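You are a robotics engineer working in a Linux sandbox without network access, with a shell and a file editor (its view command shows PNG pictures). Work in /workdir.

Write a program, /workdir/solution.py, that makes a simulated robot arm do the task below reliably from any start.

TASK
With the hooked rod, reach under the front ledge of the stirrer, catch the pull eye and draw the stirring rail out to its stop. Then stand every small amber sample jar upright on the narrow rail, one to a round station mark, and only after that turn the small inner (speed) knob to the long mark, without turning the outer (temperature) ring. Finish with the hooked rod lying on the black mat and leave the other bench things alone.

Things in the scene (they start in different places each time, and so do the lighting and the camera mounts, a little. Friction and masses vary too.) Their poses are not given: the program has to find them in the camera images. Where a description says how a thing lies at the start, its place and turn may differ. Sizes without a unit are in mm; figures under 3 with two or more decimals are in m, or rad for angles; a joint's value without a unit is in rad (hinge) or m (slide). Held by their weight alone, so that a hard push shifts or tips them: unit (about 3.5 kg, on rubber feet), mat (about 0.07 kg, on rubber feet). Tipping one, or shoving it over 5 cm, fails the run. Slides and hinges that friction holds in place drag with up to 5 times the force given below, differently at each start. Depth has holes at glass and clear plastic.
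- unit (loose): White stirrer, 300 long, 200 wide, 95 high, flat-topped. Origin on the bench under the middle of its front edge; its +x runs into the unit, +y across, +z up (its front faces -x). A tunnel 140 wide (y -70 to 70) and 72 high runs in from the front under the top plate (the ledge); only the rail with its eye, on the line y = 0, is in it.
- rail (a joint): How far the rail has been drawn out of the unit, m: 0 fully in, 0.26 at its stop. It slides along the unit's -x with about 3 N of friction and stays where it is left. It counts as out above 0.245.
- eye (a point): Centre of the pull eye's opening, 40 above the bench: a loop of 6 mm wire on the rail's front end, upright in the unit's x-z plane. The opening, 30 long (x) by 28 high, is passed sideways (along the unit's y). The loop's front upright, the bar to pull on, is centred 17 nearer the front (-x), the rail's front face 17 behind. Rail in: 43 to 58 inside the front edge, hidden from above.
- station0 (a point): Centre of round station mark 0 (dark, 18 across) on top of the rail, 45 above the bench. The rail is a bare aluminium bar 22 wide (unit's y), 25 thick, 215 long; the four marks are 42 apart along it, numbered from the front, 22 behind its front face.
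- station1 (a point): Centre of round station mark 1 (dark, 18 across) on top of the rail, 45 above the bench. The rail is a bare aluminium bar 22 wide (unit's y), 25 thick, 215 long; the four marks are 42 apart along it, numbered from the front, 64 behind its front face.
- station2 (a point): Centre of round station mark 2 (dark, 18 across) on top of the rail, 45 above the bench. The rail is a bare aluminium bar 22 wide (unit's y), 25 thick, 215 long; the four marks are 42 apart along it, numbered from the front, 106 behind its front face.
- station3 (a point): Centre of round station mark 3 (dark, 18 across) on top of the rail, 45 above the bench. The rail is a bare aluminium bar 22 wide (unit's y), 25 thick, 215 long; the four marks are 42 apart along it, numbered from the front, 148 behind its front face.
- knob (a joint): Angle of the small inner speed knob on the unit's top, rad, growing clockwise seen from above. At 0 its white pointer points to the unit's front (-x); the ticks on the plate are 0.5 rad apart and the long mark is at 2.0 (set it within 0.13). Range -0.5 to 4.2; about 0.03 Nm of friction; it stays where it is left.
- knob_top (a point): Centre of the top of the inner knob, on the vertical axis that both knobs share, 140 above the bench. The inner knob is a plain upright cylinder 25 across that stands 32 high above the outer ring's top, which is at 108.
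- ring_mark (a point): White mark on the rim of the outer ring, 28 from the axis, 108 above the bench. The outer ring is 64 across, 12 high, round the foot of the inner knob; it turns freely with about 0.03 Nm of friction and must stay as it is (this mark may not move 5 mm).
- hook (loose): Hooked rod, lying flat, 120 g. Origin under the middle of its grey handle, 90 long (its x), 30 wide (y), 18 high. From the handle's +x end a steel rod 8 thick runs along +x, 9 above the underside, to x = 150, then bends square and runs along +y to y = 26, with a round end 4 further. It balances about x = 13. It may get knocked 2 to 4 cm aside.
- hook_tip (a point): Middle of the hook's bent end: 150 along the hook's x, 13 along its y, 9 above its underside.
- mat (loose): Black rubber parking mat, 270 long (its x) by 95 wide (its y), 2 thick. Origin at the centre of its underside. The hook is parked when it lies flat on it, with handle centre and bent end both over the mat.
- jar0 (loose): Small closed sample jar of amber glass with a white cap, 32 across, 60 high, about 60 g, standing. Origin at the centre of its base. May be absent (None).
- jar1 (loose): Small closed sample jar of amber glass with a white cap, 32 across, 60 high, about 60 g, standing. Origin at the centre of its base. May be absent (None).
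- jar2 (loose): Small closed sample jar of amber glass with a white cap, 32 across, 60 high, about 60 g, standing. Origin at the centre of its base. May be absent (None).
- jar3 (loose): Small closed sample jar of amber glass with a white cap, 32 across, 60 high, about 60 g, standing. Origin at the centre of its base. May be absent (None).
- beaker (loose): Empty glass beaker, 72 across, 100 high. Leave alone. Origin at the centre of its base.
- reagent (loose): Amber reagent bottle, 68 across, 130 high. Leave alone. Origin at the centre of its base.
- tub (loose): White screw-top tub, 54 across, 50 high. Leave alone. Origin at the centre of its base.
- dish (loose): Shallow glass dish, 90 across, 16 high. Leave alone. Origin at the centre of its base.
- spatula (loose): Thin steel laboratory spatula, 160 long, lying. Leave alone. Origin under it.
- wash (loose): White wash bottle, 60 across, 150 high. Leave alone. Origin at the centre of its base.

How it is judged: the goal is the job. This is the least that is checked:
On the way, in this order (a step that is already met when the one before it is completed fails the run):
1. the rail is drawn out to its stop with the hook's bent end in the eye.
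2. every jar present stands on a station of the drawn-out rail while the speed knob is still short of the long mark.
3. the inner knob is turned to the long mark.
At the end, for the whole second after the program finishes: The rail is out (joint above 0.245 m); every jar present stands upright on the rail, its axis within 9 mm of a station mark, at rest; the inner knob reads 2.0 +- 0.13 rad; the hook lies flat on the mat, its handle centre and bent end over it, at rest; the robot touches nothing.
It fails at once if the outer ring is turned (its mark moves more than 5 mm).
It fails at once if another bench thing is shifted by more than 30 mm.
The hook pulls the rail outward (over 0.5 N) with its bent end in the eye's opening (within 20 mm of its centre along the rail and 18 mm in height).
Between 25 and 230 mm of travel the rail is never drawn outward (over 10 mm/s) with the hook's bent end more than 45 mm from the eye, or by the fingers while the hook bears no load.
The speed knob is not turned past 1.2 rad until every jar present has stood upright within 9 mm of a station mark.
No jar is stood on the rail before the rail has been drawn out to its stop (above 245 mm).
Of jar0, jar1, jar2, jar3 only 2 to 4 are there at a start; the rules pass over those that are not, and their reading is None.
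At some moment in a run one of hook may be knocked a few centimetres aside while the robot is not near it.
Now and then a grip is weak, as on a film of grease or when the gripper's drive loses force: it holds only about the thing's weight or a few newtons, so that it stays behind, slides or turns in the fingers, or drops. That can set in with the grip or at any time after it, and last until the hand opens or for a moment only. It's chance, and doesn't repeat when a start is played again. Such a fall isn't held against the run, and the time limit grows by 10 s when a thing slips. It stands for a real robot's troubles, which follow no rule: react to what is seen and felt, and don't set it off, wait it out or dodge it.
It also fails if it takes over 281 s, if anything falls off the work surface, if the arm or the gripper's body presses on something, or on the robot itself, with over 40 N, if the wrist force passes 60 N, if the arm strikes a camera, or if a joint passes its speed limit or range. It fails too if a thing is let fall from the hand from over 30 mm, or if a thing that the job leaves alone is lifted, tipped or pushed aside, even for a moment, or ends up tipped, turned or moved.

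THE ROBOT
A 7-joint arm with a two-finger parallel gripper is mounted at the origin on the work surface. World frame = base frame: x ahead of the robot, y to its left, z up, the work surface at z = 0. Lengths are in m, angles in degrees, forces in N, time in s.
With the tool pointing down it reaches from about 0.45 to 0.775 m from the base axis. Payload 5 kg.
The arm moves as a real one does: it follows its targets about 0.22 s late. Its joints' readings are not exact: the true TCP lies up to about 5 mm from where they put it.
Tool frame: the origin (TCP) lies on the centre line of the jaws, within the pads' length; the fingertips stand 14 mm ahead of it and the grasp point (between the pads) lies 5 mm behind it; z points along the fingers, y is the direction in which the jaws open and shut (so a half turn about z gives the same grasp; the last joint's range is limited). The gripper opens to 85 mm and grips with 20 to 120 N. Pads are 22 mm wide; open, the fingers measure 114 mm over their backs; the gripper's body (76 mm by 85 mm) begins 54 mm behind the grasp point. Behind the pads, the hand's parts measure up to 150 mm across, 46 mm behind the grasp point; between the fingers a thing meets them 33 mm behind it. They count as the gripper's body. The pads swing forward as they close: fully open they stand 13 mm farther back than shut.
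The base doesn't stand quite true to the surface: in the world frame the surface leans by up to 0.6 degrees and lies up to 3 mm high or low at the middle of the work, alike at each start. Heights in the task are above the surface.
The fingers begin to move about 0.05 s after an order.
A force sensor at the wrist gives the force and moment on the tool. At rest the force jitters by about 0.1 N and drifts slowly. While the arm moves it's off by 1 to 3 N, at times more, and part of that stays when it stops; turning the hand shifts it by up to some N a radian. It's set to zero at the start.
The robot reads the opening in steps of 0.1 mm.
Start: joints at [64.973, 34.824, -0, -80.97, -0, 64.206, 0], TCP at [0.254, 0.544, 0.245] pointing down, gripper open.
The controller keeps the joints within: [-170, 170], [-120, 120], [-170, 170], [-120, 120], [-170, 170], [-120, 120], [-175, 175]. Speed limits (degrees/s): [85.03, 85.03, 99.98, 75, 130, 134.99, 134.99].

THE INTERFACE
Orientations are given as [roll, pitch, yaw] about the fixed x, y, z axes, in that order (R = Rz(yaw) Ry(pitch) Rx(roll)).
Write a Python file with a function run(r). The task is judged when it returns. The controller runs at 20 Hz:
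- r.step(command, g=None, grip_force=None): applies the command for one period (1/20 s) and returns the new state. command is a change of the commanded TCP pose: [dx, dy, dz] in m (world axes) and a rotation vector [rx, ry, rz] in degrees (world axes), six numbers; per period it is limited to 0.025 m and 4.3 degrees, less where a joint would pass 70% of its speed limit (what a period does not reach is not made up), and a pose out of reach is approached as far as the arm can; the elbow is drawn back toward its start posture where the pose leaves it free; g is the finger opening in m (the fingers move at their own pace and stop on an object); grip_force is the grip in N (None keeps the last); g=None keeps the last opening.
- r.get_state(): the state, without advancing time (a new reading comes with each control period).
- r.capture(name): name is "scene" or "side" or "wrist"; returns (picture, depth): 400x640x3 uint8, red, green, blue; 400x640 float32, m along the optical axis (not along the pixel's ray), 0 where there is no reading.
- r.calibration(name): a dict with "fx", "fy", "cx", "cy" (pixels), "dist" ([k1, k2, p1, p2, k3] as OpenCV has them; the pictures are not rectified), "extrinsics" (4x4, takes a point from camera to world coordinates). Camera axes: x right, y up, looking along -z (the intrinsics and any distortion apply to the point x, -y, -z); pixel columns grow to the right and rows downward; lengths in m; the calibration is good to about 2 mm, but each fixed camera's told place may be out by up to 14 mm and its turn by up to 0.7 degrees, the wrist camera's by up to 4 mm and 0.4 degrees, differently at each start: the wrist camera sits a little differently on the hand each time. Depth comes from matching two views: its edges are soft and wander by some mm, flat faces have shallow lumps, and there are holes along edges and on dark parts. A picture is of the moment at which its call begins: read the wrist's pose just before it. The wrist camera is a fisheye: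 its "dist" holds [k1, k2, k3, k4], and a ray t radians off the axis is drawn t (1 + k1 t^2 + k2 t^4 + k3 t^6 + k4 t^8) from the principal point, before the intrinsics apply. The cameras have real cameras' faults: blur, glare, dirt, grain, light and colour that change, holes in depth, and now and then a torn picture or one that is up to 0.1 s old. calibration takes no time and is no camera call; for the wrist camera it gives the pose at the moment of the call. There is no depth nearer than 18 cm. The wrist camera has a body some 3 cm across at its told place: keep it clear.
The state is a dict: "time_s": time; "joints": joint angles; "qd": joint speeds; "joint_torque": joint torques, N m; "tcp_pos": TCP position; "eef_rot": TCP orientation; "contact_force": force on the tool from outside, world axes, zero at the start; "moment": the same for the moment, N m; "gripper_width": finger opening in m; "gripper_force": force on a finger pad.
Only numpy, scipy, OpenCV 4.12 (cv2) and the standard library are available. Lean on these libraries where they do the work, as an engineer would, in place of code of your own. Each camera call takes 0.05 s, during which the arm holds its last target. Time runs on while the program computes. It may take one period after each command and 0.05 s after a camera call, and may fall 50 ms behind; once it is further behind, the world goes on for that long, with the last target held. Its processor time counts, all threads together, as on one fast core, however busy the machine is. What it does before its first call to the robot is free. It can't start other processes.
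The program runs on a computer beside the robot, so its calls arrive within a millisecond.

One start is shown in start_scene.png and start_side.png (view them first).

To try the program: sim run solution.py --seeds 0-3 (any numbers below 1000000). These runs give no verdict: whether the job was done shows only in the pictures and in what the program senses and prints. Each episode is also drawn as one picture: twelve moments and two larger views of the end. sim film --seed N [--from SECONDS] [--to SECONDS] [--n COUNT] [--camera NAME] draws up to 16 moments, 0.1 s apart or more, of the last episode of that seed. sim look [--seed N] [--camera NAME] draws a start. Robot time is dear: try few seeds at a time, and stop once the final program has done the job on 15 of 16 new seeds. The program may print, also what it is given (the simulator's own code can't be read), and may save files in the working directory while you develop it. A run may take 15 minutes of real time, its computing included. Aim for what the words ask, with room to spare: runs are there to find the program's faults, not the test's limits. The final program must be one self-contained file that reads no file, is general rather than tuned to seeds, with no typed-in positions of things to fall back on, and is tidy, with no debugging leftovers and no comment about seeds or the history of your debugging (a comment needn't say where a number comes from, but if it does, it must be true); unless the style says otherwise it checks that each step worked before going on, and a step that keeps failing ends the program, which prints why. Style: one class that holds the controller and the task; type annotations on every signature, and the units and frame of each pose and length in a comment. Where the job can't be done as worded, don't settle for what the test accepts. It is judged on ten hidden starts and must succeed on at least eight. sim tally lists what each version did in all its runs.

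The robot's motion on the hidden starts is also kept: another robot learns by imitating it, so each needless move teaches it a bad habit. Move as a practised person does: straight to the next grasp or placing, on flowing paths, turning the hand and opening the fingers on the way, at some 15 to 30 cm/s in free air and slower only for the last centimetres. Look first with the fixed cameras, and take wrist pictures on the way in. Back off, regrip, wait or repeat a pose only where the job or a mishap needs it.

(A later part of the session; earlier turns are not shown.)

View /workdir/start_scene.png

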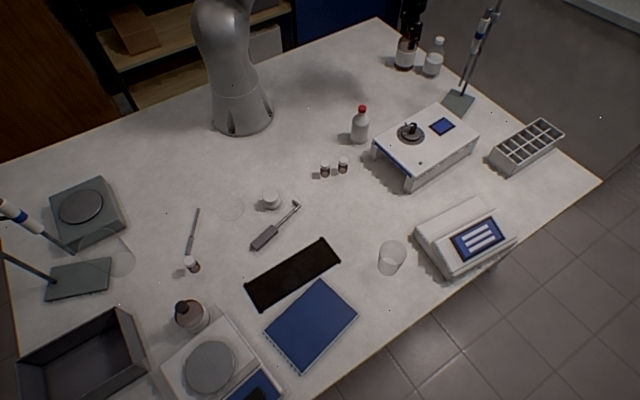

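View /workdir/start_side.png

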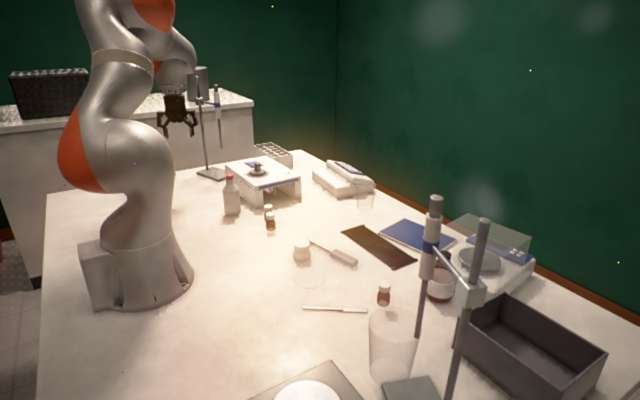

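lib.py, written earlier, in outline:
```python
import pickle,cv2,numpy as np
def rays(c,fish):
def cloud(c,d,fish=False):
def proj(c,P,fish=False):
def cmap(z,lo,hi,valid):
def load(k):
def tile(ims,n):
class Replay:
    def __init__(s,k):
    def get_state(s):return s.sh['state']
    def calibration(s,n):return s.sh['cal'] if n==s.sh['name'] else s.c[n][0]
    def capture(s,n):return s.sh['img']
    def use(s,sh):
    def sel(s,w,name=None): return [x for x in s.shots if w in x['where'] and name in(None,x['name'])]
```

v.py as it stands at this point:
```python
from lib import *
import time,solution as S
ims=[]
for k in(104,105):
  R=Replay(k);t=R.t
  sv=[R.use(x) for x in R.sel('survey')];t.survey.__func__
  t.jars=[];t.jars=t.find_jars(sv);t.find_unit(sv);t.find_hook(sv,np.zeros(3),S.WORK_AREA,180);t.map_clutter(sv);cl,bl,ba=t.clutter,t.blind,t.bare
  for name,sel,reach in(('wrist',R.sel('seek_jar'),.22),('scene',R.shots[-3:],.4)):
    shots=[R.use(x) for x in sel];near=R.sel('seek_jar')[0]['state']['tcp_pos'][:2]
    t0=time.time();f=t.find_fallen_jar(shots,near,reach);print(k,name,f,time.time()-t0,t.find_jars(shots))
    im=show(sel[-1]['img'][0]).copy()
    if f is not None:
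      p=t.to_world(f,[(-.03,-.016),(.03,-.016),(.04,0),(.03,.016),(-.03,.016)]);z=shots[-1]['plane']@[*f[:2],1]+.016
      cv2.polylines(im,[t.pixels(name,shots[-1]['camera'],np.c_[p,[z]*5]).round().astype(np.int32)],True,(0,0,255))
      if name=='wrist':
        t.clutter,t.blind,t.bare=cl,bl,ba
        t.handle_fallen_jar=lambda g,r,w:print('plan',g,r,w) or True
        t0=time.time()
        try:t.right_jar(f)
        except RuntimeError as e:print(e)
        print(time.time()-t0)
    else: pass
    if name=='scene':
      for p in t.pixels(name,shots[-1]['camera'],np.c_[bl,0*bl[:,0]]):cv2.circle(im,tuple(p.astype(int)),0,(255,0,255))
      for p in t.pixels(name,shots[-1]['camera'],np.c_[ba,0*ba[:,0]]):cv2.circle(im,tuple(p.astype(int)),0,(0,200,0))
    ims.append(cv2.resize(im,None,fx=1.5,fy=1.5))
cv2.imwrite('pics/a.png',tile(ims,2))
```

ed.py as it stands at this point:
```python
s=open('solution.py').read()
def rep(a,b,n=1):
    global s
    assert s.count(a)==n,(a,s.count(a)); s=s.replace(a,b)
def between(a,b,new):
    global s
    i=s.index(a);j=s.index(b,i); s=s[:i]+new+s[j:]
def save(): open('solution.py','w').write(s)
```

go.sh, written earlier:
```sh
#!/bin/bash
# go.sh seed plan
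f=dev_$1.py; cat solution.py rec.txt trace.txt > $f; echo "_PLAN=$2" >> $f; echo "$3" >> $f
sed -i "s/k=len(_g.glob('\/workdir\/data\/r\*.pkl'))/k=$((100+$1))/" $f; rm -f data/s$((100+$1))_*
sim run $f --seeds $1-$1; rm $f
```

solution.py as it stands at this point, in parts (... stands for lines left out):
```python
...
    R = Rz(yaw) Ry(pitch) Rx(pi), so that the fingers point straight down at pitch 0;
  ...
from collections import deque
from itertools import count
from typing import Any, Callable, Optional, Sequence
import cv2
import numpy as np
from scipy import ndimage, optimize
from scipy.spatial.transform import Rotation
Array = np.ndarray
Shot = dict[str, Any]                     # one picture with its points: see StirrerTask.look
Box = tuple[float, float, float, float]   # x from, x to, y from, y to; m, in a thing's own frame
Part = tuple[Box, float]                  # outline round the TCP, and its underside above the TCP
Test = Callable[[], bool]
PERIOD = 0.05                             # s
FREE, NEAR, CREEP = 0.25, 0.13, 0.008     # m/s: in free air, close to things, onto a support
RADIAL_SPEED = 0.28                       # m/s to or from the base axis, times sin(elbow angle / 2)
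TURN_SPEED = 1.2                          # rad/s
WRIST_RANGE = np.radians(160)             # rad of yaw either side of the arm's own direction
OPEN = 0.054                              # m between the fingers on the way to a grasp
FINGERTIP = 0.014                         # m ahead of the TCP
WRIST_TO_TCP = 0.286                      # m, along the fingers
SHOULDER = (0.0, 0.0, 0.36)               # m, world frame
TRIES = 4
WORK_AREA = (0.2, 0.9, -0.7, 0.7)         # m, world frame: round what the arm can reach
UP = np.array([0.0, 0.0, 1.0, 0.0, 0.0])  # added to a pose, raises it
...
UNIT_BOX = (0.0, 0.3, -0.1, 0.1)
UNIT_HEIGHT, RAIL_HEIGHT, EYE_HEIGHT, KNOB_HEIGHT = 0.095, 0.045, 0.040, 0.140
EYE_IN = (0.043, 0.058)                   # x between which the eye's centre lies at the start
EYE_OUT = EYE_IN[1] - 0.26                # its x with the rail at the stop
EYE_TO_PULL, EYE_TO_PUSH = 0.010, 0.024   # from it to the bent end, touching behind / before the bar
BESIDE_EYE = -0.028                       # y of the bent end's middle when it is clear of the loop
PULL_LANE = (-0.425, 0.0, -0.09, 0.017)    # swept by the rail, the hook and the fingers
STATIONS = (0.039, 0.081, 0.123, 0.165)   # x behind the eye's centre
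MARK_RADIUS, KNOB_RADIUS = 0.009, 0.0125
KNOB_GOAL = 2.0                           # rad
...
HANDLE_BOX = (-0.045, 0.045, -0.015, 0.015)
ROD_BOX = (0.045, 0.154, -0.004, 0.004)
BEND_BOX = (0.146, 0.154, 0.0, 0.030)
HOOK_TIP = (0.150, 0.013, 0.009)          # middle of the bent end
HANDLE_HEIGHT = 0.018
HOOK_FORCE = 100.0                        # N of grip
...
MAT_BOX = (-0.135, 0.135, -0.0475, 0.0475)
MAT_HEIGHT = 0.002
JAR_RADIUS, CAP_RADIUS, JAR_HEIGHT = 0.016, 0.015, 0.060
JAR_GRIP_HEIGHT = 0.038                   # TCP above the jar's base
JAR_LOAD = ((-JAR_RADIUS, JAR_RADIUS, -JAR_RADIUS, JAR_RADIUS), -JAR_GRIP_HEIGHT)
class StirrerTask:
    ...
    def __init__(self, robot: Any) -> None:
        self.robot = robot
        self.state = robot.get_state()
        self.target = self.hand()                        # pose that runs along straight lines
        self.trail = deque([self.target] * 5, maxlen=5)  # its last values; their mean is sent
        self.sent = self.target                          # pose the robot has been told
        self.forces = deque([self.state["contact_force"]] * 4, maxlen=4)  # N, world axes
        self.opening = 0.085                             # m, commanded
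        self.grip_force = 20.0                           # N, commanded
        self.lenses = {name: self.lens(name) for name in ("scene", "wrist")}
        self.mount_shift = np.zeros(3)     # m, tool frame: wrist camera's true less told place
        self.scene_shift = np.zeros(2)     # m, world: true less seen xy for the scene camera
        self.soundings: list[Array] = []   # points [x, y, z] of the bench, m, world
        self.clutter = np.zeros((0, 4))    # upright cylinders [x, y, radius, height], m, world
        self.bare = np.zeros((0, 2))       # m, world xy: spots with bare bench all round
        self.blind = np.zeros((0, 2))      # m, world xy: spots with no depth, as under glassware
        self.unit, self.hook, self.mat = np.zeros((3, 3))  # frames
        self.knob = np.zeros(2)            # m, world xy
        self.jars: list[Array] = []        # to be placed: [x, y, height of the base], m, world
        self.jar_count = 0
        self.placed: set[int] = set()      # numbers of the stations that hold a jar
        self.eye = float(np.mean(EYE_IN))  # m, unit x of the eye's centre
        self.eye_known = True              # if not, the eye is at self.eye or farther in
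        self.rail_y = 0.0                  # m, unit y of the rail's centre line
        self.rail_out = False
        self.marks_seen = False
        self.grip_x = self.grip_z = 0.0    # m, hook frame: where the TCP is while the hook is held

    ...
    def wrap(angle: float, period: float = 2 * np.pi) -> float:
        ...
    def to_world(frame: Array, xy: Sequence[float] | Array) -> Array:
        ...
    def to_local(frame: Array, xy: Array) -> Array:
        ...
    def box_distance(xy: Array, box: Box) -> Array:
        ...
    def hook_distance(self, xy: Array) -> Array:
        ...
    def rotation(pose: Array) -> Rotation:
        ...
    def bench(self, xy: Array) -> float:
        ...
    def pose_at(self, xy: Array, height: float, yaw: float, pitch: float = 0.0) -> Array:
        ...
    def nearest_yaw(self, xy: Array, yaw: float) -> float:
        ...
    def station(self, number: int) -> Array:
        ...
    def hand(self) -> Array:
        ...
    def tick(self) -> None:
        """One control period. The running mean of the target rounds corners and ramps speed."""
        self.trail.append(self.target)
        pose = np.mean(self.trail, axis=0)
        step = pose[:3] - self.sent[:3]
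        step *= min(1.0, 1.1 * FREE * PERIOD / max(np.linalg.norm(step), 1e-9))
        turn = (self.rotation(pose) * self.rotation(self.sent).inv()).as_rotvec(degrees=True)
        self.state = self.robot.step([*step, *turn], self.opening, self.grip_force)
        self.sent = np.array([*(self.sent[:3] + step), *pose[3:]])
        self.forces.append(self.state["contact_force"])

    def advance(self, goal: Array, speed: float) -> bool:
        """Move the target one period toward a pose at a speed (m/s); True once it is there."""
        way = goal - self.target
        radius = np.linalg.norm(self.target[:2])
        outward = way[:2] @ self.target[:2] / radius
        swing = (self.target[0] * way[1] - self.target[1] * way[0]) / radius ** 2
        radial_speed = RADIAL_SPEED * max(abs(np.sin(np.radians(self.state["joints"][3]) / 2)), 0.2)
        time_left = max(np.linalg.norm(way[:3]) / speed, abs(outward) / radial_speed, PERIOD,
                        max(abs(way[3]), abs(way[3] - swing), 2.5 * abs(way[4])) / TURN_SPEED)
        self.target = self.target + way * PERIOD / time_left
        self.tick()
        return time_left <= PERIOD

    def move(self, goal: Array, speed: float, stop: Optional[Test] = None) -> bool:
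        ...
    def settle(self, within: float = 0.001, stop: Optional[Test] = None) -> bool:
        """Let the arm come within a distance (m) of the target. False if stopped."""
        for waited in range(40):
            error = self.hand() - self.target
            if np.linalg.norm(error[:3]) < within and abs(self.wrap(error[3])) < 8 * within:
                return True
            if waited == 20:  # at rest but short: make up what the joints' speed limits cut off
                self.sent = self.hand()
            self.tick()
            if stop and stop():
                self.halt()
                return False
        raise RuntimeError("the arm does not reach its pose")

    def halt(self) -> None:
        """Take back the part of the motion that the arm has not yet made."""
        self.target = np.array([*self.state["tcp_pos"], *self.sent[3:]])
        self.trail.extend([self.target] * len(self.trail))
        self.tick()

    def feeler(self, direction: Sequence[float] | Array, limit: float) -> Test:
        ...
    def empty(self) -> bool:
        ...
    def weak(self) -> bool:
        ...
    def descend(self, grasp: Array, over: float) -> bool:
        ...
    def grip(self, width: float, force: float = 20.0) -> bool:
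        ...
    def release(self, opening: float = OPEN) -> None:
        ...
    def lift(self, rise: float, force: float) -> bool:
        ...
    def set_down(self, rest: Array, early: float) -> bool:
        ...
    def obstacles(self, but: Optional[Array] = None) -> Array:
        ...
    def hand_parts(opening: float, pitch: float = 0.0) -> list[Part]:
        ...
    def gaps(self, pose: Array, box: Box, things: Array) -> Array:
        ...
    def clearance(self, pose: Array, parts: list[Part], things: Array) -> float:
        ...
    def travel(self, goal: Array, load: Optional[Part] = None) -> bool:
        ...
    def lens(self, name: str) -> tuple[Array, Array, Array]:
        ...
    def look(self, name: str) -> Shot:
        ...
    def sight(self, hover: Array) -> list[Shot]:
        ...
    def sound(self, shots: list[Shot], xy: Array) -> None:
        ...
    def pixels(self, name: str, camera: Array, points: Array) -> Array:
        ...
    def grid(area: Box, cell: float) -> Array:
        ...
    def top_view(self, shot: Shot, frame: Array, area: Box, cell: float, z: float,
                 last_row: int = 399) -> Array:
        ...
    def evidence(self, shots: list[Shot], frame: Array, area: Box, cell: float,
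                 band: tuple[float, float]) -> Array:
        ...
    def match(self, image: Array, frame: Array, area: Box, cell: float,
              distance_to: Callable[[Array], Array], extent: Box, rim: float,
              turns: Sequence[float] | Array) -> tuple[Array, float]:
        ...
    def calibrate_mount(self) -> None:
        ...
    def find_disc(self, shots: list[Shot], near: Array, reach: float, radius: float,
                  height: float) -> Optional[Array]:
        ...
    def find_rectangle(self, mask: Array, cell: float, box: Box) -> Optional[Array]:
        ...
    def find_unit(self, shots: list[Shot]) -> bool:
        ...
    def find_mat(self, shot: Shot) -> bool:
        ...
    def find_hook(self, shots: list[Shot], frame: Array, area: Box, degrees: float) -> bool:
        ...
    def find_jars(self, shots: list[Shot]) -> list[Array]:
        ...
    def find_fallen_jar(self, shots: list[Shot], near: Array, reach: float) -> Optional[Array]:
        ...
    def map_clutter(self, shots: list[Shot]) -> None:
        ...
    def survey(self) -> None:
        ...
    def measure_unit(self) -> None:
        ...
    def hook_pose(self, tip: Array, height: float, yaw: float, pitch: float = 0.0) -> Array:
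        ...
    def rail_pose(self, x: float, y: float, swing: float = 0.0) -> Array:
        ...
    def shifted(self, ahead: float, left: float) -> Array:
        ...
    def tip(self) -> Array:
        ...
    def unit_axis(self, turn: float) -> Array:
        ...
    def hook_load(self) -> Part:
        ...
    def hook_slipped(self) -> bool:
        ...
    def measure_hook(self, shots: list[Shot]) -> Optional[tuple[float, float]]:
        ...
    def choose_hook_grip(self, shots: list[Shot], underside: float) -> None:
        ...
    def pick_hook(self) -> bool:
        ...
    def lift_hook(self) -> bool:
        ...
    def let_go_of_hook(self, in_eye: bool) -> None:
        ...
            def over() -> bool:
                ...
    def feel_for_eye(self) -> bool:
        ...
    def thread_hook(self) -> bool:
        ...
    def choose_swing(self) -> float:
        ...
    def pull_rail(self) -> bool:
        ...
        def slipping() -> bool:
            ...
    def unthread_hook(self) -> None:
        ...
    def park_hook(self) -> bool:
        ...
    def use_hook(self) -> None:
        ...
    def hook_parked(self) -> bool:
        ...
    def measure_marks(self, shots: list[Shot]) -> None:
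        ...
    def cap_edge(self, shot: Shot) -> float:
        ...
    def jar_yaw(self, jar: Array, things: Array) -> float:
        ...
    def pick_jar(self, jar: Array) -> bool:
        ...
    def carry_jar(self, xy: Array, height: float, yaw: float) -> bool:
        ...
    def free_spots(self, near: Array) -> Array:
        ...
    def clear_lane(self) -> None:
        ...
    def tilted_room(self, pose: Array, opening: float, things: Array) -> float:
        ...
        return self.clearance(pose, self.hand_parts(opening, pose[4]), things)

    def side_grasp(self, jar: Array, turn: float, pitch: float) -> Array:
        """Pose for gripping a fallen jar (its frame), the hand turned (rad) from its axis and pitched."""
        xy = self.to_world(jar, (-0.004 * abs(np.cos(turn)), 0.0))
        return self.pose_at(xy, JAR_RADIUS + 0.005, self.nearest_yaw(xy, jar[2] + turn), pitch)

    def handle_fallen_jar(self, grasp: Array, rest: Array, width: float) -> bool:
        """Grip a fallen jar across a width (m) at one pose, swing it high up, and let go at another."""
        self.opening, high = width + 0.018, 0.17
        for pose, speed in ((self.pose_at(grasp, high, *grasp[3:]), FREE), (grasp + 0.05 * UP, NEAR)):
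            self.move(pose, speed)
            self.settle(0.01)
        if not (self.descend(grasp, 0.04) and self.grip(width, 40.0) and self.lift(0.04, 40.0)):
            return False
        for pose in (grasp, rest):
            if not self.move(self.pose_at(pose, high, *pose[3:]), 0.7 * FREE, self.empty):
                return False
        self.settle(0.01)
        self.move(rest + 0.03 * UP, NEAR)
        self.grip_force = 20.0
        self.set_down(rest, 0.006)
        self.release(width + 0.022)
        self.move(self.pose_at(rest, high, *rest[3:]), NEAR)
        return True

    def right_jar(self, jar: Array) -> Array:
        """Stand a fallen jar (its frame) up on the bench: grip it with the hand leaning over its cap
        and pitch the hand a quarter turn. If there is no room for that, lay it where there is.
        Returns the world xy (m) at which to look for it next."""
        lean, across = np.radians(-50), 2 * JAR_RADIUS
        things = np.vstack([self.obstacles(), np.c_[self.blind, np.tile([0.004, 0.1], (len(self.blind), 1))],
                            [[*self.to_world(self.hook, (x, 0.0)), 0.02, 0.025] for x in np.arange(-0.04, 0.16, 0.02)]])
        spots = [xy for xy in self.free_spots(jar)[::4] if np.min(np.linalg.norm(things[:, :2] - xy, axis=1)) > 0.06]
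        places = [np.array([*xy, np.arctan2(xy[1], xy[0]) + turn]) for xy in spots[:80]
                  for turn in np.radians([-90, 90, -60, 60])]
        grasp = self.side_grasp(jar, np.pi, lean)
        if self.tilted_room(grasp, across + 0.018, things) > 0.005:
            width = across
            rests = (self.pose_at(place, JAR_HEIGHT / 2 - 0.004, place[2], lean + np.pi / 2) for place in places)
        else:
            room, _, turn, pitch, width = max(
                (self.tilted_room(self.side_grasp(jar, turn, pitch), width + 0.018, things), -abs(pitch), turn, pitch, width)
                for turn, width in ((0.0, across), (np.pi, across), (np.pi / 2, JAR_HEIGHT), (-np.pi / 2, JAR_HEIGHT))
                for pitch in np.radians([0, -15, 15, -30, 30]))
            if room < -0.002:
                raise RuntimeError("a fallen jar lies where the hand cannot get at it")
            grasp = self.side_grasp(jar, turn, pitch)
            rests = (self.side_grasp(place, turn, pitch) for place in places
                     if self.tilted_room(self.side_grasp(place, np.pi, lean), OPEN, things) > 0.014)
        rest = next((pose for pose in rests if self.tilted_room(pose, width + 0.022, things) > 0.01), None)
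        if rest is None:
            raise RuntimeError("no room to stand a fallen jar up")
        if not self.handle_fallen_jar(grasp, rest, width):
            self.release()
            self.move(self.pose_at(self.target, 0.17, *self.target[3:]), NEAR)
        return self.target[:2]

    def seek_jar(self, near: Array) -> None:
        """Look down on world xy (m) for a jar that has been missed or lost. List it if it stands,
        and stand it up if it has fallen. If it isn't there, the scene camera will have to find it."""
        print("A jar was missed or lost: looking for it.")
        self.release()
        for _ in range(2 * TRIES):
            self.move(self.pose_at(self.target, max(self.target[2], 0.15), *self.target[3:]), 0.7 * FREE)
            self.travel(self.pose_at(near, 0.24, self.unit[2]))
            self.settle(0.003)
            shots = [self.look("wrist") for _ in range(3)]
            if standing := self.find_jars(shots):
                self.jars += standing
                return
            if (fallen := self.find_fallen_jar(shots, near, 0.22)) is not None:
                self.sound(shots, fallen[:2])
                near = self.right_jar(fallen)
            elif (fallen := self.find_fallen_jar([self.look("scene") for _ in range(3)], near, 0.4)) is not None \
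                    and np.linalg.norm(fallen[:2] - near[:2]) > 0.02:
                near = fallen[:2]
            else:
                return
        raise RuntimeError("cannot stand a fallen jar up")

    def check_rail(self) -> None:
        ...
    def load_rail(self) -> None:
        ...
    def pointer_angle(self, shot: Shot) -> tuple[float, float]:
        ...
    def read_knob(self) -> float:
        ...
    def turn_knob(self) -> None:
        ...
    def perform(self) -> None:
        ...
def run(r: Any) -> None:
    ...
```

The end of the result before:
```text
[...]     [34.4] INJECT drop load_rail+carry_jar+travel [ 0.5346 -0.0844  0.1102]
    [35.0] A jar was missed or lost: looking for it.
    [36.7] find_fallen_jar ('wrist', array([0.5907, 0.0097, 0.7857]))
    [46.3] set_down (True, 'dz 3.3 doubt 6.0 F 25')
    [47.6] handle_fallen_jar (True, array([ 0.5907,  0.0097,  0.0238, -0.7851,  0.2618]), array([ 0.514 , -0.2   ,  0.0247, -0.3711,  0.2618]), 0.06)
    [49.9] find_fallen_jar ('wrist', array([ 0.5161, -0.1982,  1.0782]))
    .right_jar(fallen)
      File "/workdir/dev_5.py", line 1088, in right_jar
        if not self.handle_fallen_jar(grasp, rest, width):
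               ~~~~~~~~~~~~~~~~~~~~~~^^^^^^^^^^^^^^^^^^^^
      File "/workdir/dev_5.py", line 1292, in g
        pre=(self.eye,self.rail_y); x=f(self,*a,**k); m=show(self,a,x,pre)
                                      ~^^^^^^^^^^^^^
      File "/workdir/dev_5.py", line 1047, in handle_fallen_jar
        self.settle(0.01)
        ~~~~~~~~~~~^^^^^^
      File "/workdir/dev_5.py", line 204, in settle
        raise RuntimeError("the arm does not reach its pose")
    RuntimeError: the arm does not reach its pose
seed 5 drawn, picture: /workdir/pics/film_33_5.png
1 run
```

```bash
cd /workdir; cat > v.py <<'E'
from lib import *
log,_=load(105)
for st,sent,g,w in log[::4]:
    if st['time_s']>49.5 or 36.5<st['time_s']<40: print('%.1f'%st['time_s'],(sent[:3]-st['tcp_pos']).round(3),np.degrees(sent[3:]).round(),st['eef_rot'].round(),st['joints'].round(),st['qd'].round(),w[1])
E
python3 v.py
```

```text
37.0 [ 0.    -0.    -0.001] [88.  0.] [180.   0.  90.] [  4.  30.  -0. -90.   0.  60. -86.] [ 1.  1. -2.  0.  0. -0.  7.] advance
37.2 [ 0.002 -0.002 -0.004] [76.  2.] [-180.    1.   85.] [  5.  30.  -2. -90.   0.  60. -81.] [ 10.   4. -12.   2.   1.   0.  45.] advance
37.4 [ 0.003 -0.002 -0.005] [62.  3.] [-180.    2.   73.] [  7.  31.  -4. -89.   1.  61. -70.] [ 12.   7. -15.   6.   3.   4.  62.] advance
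37.6 [ 0.003 -0.002 -0.005] [49.  5.] [-180.    3.   60.] [ 10.  33.  -7. -87.   1.  62. -57.] [ 10.  10. -14.   9.   5.   7.  63.] advance
37.8 [ 0.003 -0.002 -0.005] [35.  6.] [-180.    5.   46.] [ 11.  35. -10. -85.   3.  64. -44.] [  6.  11. -12.  11.   8.  10.  61.] advance
38.0 [ 0.003 -0.002 -0.005] [21.  8.] [-180.    6.   32.] [ 12.  38. -12. -83.   5.  66. -32.] [  2.  12. -10.  12.  11.  12.  59.] advance
38.2 [ 0.003 -0.002 -0.005] [7. 9.] [-180.    8.   18.] [ 12.  40. -14. -81.   7.  68. -21.] [-1. 11. -7. 12. 13. 12. 57.] advance
38.4 [ 0.003 -0.002 -0.006] [-6. 11.] [-180.    9.    5.] [ 11.  42. -15. -78.  10.  71.  -9.] [-5. 10. -5. 11. 15. 10. 55.] advance
38.6 [ 0.003 -0.002 -0.005] [-20.  12.] [-180.   11.   -9.] [ 10.  44. -16. -76.  13.  72.   2.] [-7.  8. -3.  8. 16.  7. 54.] advance
38.8 [ 0.003 -0.002 -0.005] [-34.  14.] [-180.   12.  -23.] [  9.  45. -16. -75.  16.  73.  12.] [-8.  6. -1.  4. 17.  3. 53.] advance
39.0 [ 0.002 -0.002 -0.004] [-44.  15.] [-180.   14.  -36.] [  7.  46. -16. -75.  20.  73.  23.] [-8.  3.  1. -0. 13. -2. 42.] settle
39.2 [ 0.001 -0.    -0.002] [-45.  15.] [-180.   15.  -43.] [  6.  47. -15. -75.  21.  73.  28.] [-6.  0.  6. -0.  0. -2. 15.] advance
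39.4 [-0.     0.    -0.013] [-45.  15.] [-180.   15.  -45.] [  5.  47. -14. -75.  20.  72.  30.] [-5.  4.  8. -2. -3. -8.  4.] advance
39.6 [-0.     0.    -0.019] [-45.  15.] [180.  15. -45.] [  4.  48. -12. -76.  20.  70.  30.] [ -5.   9.   8.  -3.  -3. -13.   1.] advance
39.8 [-0.    0.   -0.02] [-45.  15.] [180.  15. -45.] [  3.  50. -11. -76.  19.  67.  30.] [ -5.  10.   8.  -2.  -3. -13.   0.] advance
49.6 [0.    0.    0.002] [90.  0.] [-180.    0.   87.] [ -34.   30.   18.  -91.  -11.   61. -100.] [ -2.  -1.   1.   1.   4.   2. -30.] settle
50.1 [-0. -0. -0.] [89. -0.] [-180.   -0.   90.] [ -33.   30.   17.  -91.  -10.   61. -104.] [ 1. -0. -2.  0.  2.  0.  0.] advance
50.3 [ 0.    -0.    -0.002] [80. -2.] [180.  -1.  87.] [ -33.   30.   16.  -90.   -8.   61. -102.] [ 2.  1. -9.  1. 15. -0. 23.] advance
50.5 [ 0.    -0.    -0.003] [66. -6.] [180.  -3.  76.] [-33.  30.  14. -91.  -4.  60. -95.] [  1.  -0. -12.  -3.  24.  -6.  40.] advance
50.7 [ 0.    -0.    -0.003] [52. -9.] [180.  -6.  63.] [-33.  30.  11. -92.   1.  58. -87.] [ -1.  -3. -11.  -9.  26. -15.  43.] advance
50.9 [-0.    -0.001 -0.003] [ 38. -12.] [180. -10.  49.] [-33.  29.   9. -94.   6.  54. -78.] [ -0.  -6. -10. -16.  25. -23.  44.] advance
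51.1 [-0.    -0.001 -0.003] [ 25. -16.] [180. -13.  36.] [-33.  27.   7. -98.  11.  49. -69.] [  3.  -9.  -9. -20.  22. -31.  46.] advance
51.3 [-0.    -0.001 -0.003] [ 11. -19.] [180. -16.  22.] [ -32.   25.    5. -102.   15.   42.  -59.] [  8. -10. -10. -23.  17. -37.  51.] advance
51.5 [-0.001 -0.001 -0.003] [ -3. -22.] [180. -20.   8.] [ -29.   23.    3. -107.   17.   34.  -48.] [ 19.  -9. -16. -23.   9. -42.  61.] advance
51.7 [-0.    -0.    -0.003] [-17. -26.] [180. -23.  -6.] [ -23.   22.   -2. -112.   18.   26.  -34.] [ 39.  -6. -32. -21.  -6. -41.  80.] advance
51.9 [ 0.     0.    -0.002] [-30. -29.] [180. -26. -18.] [ -14.   21.  -10. -115.   15.   19.  -17.] [ 56.   1. -48. -12. -15. -27.  78.] advance
52.1 [ 0.001 -0.    -0.003] [-44. -32.] [180. -28. -27.] [  -2.   22.  -20. -117.   13.   15.   -3.] [ 59.   8. -53.  -6. -11. -13.  66.] advance
52.3 [ 0.001 -0.    -0.003] [-58. -35.] [179. -29. -35.] [  10.   25.  -31. -117.   11.   13.    9.] [ 59.  17. -55.  -1.  -3.  -3.  59.] advance
52.5 [ 0.002 -0.    -0.002] [-72. -39.] [179. -31. -44.] [  22.   30.  -42. -117.   12.   14.   21.] [ 59.  32. -57.   5.   8.  10.  62.] advance
52.7 [ 0.003  0.001 -0.001] [-85. -42.] [177. -33. -54.] [  33.   38.  -53. -115.   14.   18.   35.] [ 48.  49. -48.  17.  11.  33.  75.] advance
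52.9 [ 0.003  0.001 -0.003] [-99. -45.] [176. -36. -67.] [  40.   48.  -61. -110.   15.   27.   50.] [ 21.  48. -27.  30.   4.  53.  75.] advance
53.1 [ 0.001  0.001 -0.005] [-113.  -49.] [174. -39. -80.] [  41.   57.  -64. -103.   16.   39.   65.] [ -2.  38. -10.  39.  -3.  63.  68.] settle
53.3 [ 0.001  0.    -0.003] [-118.  -50.] [173. -42. -90.] [ 40.  62. -65. -96.  14.  49.  76.] [ -9.  14.   4.  25. -10.  37.  41.] settle
53.5 [ 0.001 -0.    -0.002] [-118.  -50.] [173. -43. -94.] [ 38.  63. -64. -94.  12.  53.  82.] [ -6.  -3.   9.   5. -14.   7.  17.] settle
53.7 [ 0.001 -0.    -0.002] [-118.  -50.] [173. -44. -95.] [ 37.  62. -62. -93.   9.  54.  84.] [ -5.  -6.  10.   1. -14.   0.  11.] settle
53.9 [ 0.002 -0.    -0.002] [-118.  -50.] [173. -44. -95.] [ 37.  60. -60. -93.   6.  54.  86.] [ -4.  -6.  10.   0. -13.  -1.  10.] settle
54.1 [-0. -0. -0.] [-95. -44.] [173. -44. -95.] [ 36.  59. -58. -93.   4.  53.  88.] [ -4.  -6.   9.   0. -12.  -0.   9.] settle
54.3 [ 0.001 -0.    -0.001] [-118.  -50.] [173. -44. -97.] [ 34.  59. -56. -91.   2.  56.  91.] [-6.  0.  8.  8. -8. 10. 14.] settle
54.5 [ 0.  0. -0.] [-118.  -50.] [173. -44. -98.] [ 33.  59. -54. -90.   0.  57.  93.] [ -5.  -4.   9.   1. -10.   2.   9.] settle
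54.7 [ 0.  0. -0.] [-118.  -50.] [173. -45. -98.] [ 32.  58. -53. -90.  -2.  57.  95.] [ -5.  -5.   9.   0. -10.   0.   8.] settle
54.9 [ 0.  0. -0.] [-118.  -50.] [173. -45. -98.] [ 31.  57. -51. -90.  -4.  57.  97.] [ -4.  -4.   8.   0. -10.   0.   7.] settle
```

```bash
cd /workdir; python3 - <<'E'
from ed import *
rep('''        self.sent = self.target                          # pose the robot has been told
''','''        self.sent_position = self.target[:3]             # m, world: what the robot has been told
        self.sent_rotation = self.rotation(self.target)  # tool to world, likewise
''')
between("        step = pose[:3] - self.sent[:3]","        self.forces.append",'''        step = pose[:3] - self.sent_position
        turn = (self.rotation(pose) * self.sent_rotation.inv()).as_rotvec()
        step *= min(1.0, 1.1 * FREE * PERIOD / max(np.linalg.norm(step), 1e-9))
        turn *= min(1.0, 1.1 * TURN_SPEED * PERIOD / max(np.linalg.norm(turn), 1e-9))
        self.state = self.robot.step([*step, *np.degrees(turn)], self.opening, self.grip_force)
        self.sent_position = self.sent_position + step
        self.sent_rotation = Rotation.from_rotvec(turn) * self.sent_rotation
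''')
between("        for waited in range(40):","            self.tick()\n            if stop",'''        for waited in range(1, 100):
            rotation = Rotation.from_euler("xyz", self.state["eef_rot"], degrees=True)
            if (np.linalg.norm(self.state["tcp_pos"] - self.target[:3]) < within
                    and (rotation * self.rotation(self.target).inv()).magnitude() < 8 * within):
                return True
            if waited % 25 == 0:  # at rest but short: make up what the joints' speed limits cut off
                self.sent_position, self.sent_rotation = self.state["tcp_pos"], rotation
''')
rep('''np.array([*self.state["tcp_pos"], *self.sent[3:]])''','''np.array([*self.state["tcp_pos"], *np.mean(self.trail, axis=0)[3:]])''')
between("    def handle_fallen_jar(","    def right_jar(",'''    def swing_over(self, goal: Array) -> None:
        """Rise clear of everything and go over a pose that may be pitched. The hand turns only while
        upright, which keeps the wrist away from the base."""
        start = self.pose_at(self.target, max(self.target[2], 0.17), *self.target[3:])
        end = self.pose_at(goal, 0.17, *goal[3:])
        upright = [pose * [1, 1, 1, 1, 0] for pose in (start, end)] if abs(end[3] - start[3]) > 0.3 else []
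        for pose in (start, *upright, end):
            self.move(pose, 0.7 * FREE)
        self.settle(0.01)

    def move_fallen_jar(self, grasp: Array, rest: Array, width: float) -> None:
        """Grip a fallen jar across a width (m) at one pose and let go of it at another."""
        self.opening = width + 0.018
        self.swing_over(grasp)
        if self.descend(grasp, 0.04) and self.grip(width) and self.lift(0.04, 40.0):
            self.swing_over(rest)
            if not self.empty():
                self.move(rest + 0.03 * UP, NEAR)
                self.grip_force = 20.0
                self.set_down(rest, 0.006)
        self.release(width + 0.022)

''')
rep('''        places = [np.array([*xy, np.arctan2(xy[1], xy[0]) + turn]) for xy in spots[:80]
                  for turn in np.radians([-90, 90, -60, 60])]
        grasp = self.side_grasp(jar, np.pi, lean)
''','''        # Frames that lie across the arm's own direction, so that a leaning hand stays within reach.
        turns = sorted(np.radians([-115, -90, -65, 65, 90, 115]),
                       key=lambda turn: abs(self.wrap(np.arctan2(jar[1], jar[0]) + turn - jar[2])))
        places = [np.array([*xy, np.arctan2(xy[1], xy[0]) + turn]) for xy in spots[:80] for turn in turns[:4]]
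        grasp = self.side_grasp(jar, np.pi, lean)
''')
rep('''            rests = (self.pose_at(place, JAR_HEIGHT / 2 - 0.004, place[2], lean + np.pi / 2) for place in places)
''','''            rests = (self.pose_at(place, JAR_HEIGHT / 2 - 0.004, self.nearest_yaw(place, place[2] + np.pi),
                                  lean + np.pi / 2) for place in places)
''')
rep('''        if not self.handle_fallen_jar(grasp, rest, width):
            self.release()
            self.move(self.pose_at(self.target, 0.17, *self.target[3:]), NEAR)
''','''        self.move_fallen_jar(grasp, rest, width)
''')
rep('''            self.travel(self.pose_at(near, 0.24, self.unit[2]))
''','''            self.travel(self.pose_at(near, 0.24, self.target[3]))
''')
save()
E
sed -i 's/s.t.sent.copy()/np.r_[s.t.sent_position,s.t.target[3:]]/; s/g=0.02985/g=0.02995/' rec.txt; sed -i "s/_wrap('handle_fallen_jar',lambda t,a,x,p:(x,\*a))/_wrap('move_fallen_jar',lambda t,a,x,p:a)/" trace.txt
./go.sh 9 "[('pull_rail',20,'grease'),('load_rail+carry_jar+travel',35,'drop')]" > o4 & ./go.sh 5 "[('load_rail+carry_jar+travel',45,'drop')]" > o5 & ./go.sh 11 "[('thread_hook+travel',12,'drop'),('load_rail+carry_jar+travel',9,'drop')]" > o6; wait; cat o4 o5 o6
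```

```text
seed 9: ran (85.14 s, 0.59 s of it while the program computed)
  peaks (forces smoothed over 0.04 s; joint_speed as a share of its limit): {'wrist_N': 54.9, 'joint_speed': 0.55}
  printed:
    saving 109
    [0.4] survey (3, array([ 0.8885, -2.2779,  0.3581]))
    [4.7] measure_hook (array([ 0.009, -0.   ]), array([ 0.5132, -0.166 ,  1.8064]))
    [11.2] INJECT grease pull_rail [0.6123 0.1403 0.0507]
    [11.7] hook_slipped True
    [11.8] pull_rail (False, 'eye -45.5', 'drag 0.3', 'peak 1.7')
    [11.8] The hook slipped or missed the eye: gripping it anew.
    [14.3] measure_hook (array([ 0.0304, -0.1116]), array([0.6098, 0.1131, 1.7313]))
    [20.4] pull_rail (True, 'eye -210.6', 'drag 12.0', 'peak 12.5')
    [23.4] set_down (True, 'dz 1.6 doubt 4.5 F 16')
    [26.0] find_disc ('0.060', array([-1.,  0.]))
    [26.1] measure_marks (False, array([0., 0.]))
    [29.1] measure_marks (False, array([0., 0.]))
    [29.9] set_down (True, 'dz 7.0 doubt 7.3 F 5')
    [32.9] find_disc ('0.060', array([-2.,  2.]))
    [32.9] measure_marks (False, array([0., 0.]))
    [35.9] INJECT drop load_rail+carry_jar+travel [ 0.5255 -0.0959  0.1037]
    [36.5] A jar was missed or lost: looking for it.
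    [38.2] find_fallen_jar ('wrist', array([0.5658, 0.0073, 1.1292]))
    [48.6] set_down (True, 'dz 0.7 doubt 6.0 F 18')
    [48.8] move_fallen_jar (array([ 0.5641,  0.0036,  0.0236, -2.0124,  0.    ]), array([ 0.5542, -0.0795,  0.0237, -1.2705,  0.    ]), 0.032)
    [50.7] find_fallen_jar ('wrist', array([ 0.5541, -0.0787,  1.9134]))
    [62.2] set_down (True, 'dz -2.5 doubt 6.0 F 12')
    [62.4] move_fallen_jar (array([ 0.5554, -0.0824,  0.0241, -1.2282, -0.8727]), array([ 0.553 , -0.0757,  0.0291, -1.2705,  0.6981]), 0.032)
    [68.2] find_disc ('0.060', array([-1., -1.]))
    [68.2] measure_marks (False, array([0., 0.]))
    [71.8] set_down (True, 'dz 12.1 doubt 2.5 F 56')
    [74.8] find_disc ('0.060', array([-1.,  0.]))
    [74.9] measure_marks (False, array([0., 0.]))
    [79.4] set_down (True, 'dz 12.0 doubt 2.5 F 54')
    [81.2] find_disc none
    [81.2] The jar at station 0 is not well on its mark.
    [81.3] find_disc none
    [81.3] The jar at station 1 is not well on its mark.
    [81.3] find_disc ('0.105', array([-3., -3.]))
    [81.5] A jar was missed or lost: looking for it.
    [82.6] find_fallen_jar ('wrist', None)
    [82.7] find_fallen_jar ('scene', array([ 0.6439,  0.069 , -0.7202]))
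    [83.7] find_fallen_jar ('wrist', array([ 0.6498,  0.0632, -0.7229]))
    
      File "/workdir/dev_9.py", line 1296, in _main
        def _main(t): t.perform()
                      ~~~~~~~~~^^
      File "/workdir/dev_9.py", line 1234, in perform
        self.load_rail()
        ~~~~~~~~~~~~~~^^
      File "/workdir/dev_9.py", line 1152, in load_rail
        self.seek_jar(self.station(1))
        ~~~~~~~~~~~~~^^^^^^^^^^^^^^^^^
      File "/workdir/dev_9.py", line 1116, in seek_jar
        near = self.right_jar(fallen)
      File "/workdir/dev_9.py", line 1091, in right_jar
        raise RuntimeError("a fallen jar lies where the hand cannot get at it")
    RuntimeError: a fallen jar lies where the hand cannot get at it
seed 9 drawn, picture: /workdir/pics/film_35_9.png
1 run
seed 5: ran (99.42 s, 0.42 s of it while the program computed)
  peaks (forces smoothed over 0.04 s; joint_speed as a share of its limit): {'wrist_N': 23.21, 'joint_speed': 0.61}
  printed:
    saving 105
    [0.3] survey (4, array([-1.7177, -1.5555, -2.6652]))
    [4.7] measure_hook (array([ 0.009, -0.   ]), array([ 0.5686, -0.1866,  1.597 ]))
    [13.3] pull_rail (True, 'eye -205.0', 'drag 4.3', 'peak 12.9')
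    [15.9] set_down (True, 'dz 2.1 doubt 4.5 F 17')
    [18.8] find_disc ('0.060', array([3., 1.]))
    [18.9] measure_marks (True, array([1.5, 0. ]))
    [21.8] measure_marks (True, array([0., 0.]))
    [23.0] set_down (True, 'dz 0.3 doubt 2.5 F 12')
    [24.9] find_disc ('0.060', array([1., 1.]))
    [29.1] set_down (True, 'dz 0.7 doubt 2.5 F 12')
    [31.9] find_disc ('0.060', array([-1.,  5.]))
    [34.9] INJECT drop load_rail+carry_jar+travel [ 0.5328 -0.0967  0.1087]
    [35.5] A jar was missed or lost: looking for it.
    [37.2] find_fallen_jar ('wrist', array([ 0.5667, -0.0082,  1.3461]))
    [48.2] set_down (True, 'dz -0.4 doubt 6.0 F 22')
    [48.4] move_fallen_jar (array([ 0.5658, -0.0121,  0.0236, -1.7955,  0.2618]), array([ 0.5091, -0.1967,  0.0246, -1.9322,  0.2618]), 0.032)
    [50.3] find_fallen_jar ('wrist', array([ 0.5119, -0.1939,  1.1752]))
    [61.4] set_down (True, 'dz 1.2 doubt 6.0 F 17')
    [61.5] move_fallen_jar (array([ 0.5103, -0.1976,  0.0243, -1.9664, -0.8727]), array([ 0.5105, -0.1929,  0.0293, -1.9322,  0.6981]), 0.032)
    [67.7] find_disc ('0.060', array([-2.,  0.]))
    [72.4] set_down (True, 'dz 1.4 doubt 2.5 F 10')
    [75.7] find_disc ('0.060', array([1., 6.]))
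    [81.3] set_down (True, 'dz 0.4 doubt 2.5 F 14')
    [83.2] find_disc ('0.105', array([0., 0.]))
    [83.2] find_disc ('0.105', array([0., 0.]))
    [83.3] find_disc ('0.105', array([0., 0.]))
    [83.3] find_disc ('0.105', array([0., 0.]))
    [84.6] find_disc ('0.140', array([-9., -4.]))
    [85.8] read_knob 0.06
    [88.7] read_knob 1.988
    [89.5] hook_parked (False, array([-77.6228, -63.9073,  63.9015, -12.5274]))
    [89.5] The hook is not well on the mat: parking it again.
    [92.9] measure_hook (array([ 0.0101, -0.    ]), array([ 0.7223, -0.2831,  1.8326]))
    [96.7] set_down (True, 'dz 1.1 doubt 4.5 F 10')
    [98.1] hook_parked (True, array([-62.9613, -10.4723,  87.0387,   2.5277]))
seed 5 drawn, picture: /workdir/pics/film_37_5.png
1 run
seed 11: ran (37.87 s, 0.57 s of it while the program computed)
  peaks (forces smoothed over 0.04 s; joint_speed as a share of its limit): {'wrist_N': 26.56, 'joint_speed': 0.55}
  printed:
    saving 111
    [0.5] survey (3, array([ 4.0753, -1.7048, -1.9248]))
    [5.0] measure_hook (array([ 0.009, -0.   ]), array([ 0.5222, -0.227 ,  1.5097]))
    [6.9] The grip gave way: gripping anew.
    [8.6] INJECT drop thread_hook+travel [ 0.5325 -0.166   0.0562]
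    [9.2] The hook slipped or missed the eye: gripping it anew.
    [10.9] measure_hook (array([ 0.009, -0.   ]), array([ 0.5401, -0.1121,  1.6453]))
    [14.6] hook_slipped True
    [14.7] The hook slipped or missed the eye: gripping it anew.
    [18.2] measure_hook (array([ 0.009, -0.   ]), array([0.5645, 0.0383, 1.4868]))
    [26.0] pull_rail (True, 'eye -206.3', 'drag 6.9', 'peak 14.8')
    [28.7] set_down (True, 'dz 2.1 doubt 4.5 F 21')
    [31.5] find_disc ('0.060', array([2., 5.]))
    [31.5] measure_marks (True, array([1.5, 0.5]))
    [33.9] INJECT drop load_rail+carry_jar+travel [0.4377 0.1196 0.0895]
    [34.5] A jar was missed or lost: looking for it.
    [36.4] find_fallen_jar ('wrist', array([0.4672, 0.1981, 0.8208]))
    y: _main(t)
             ~~~~~^^^
      File "/workdir/dev_11.py", line 1296, in _main
        def _main(t): t.perform()
                      ~~~~~~~~~^^
      File "/workdir/dev_11.py", line 1234, in perform
        self.load_rail()
        ~~~~~~~~~~~~~~^^
      File "/workdir/dev_11.py", line 1163, in load_rail
        self.seek_jar(self.target[:2])
        ~~~~~~~~~~~~~^^^^^^^^^^^^^^^^^
      File "/workdir/dev_11.py", line 1116, in seek_jar
        near = self.right_jar(fallen)
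      File "/workdir/dev_11.py", line 1097, in right_jar
        raise RuntimeError("no room to stand a fallen jar up")
    RuntimeError: no room to stand a fallen jar up
seed 11 drawn, picture: /workdir/pics/film_36_11.png
1 run
```

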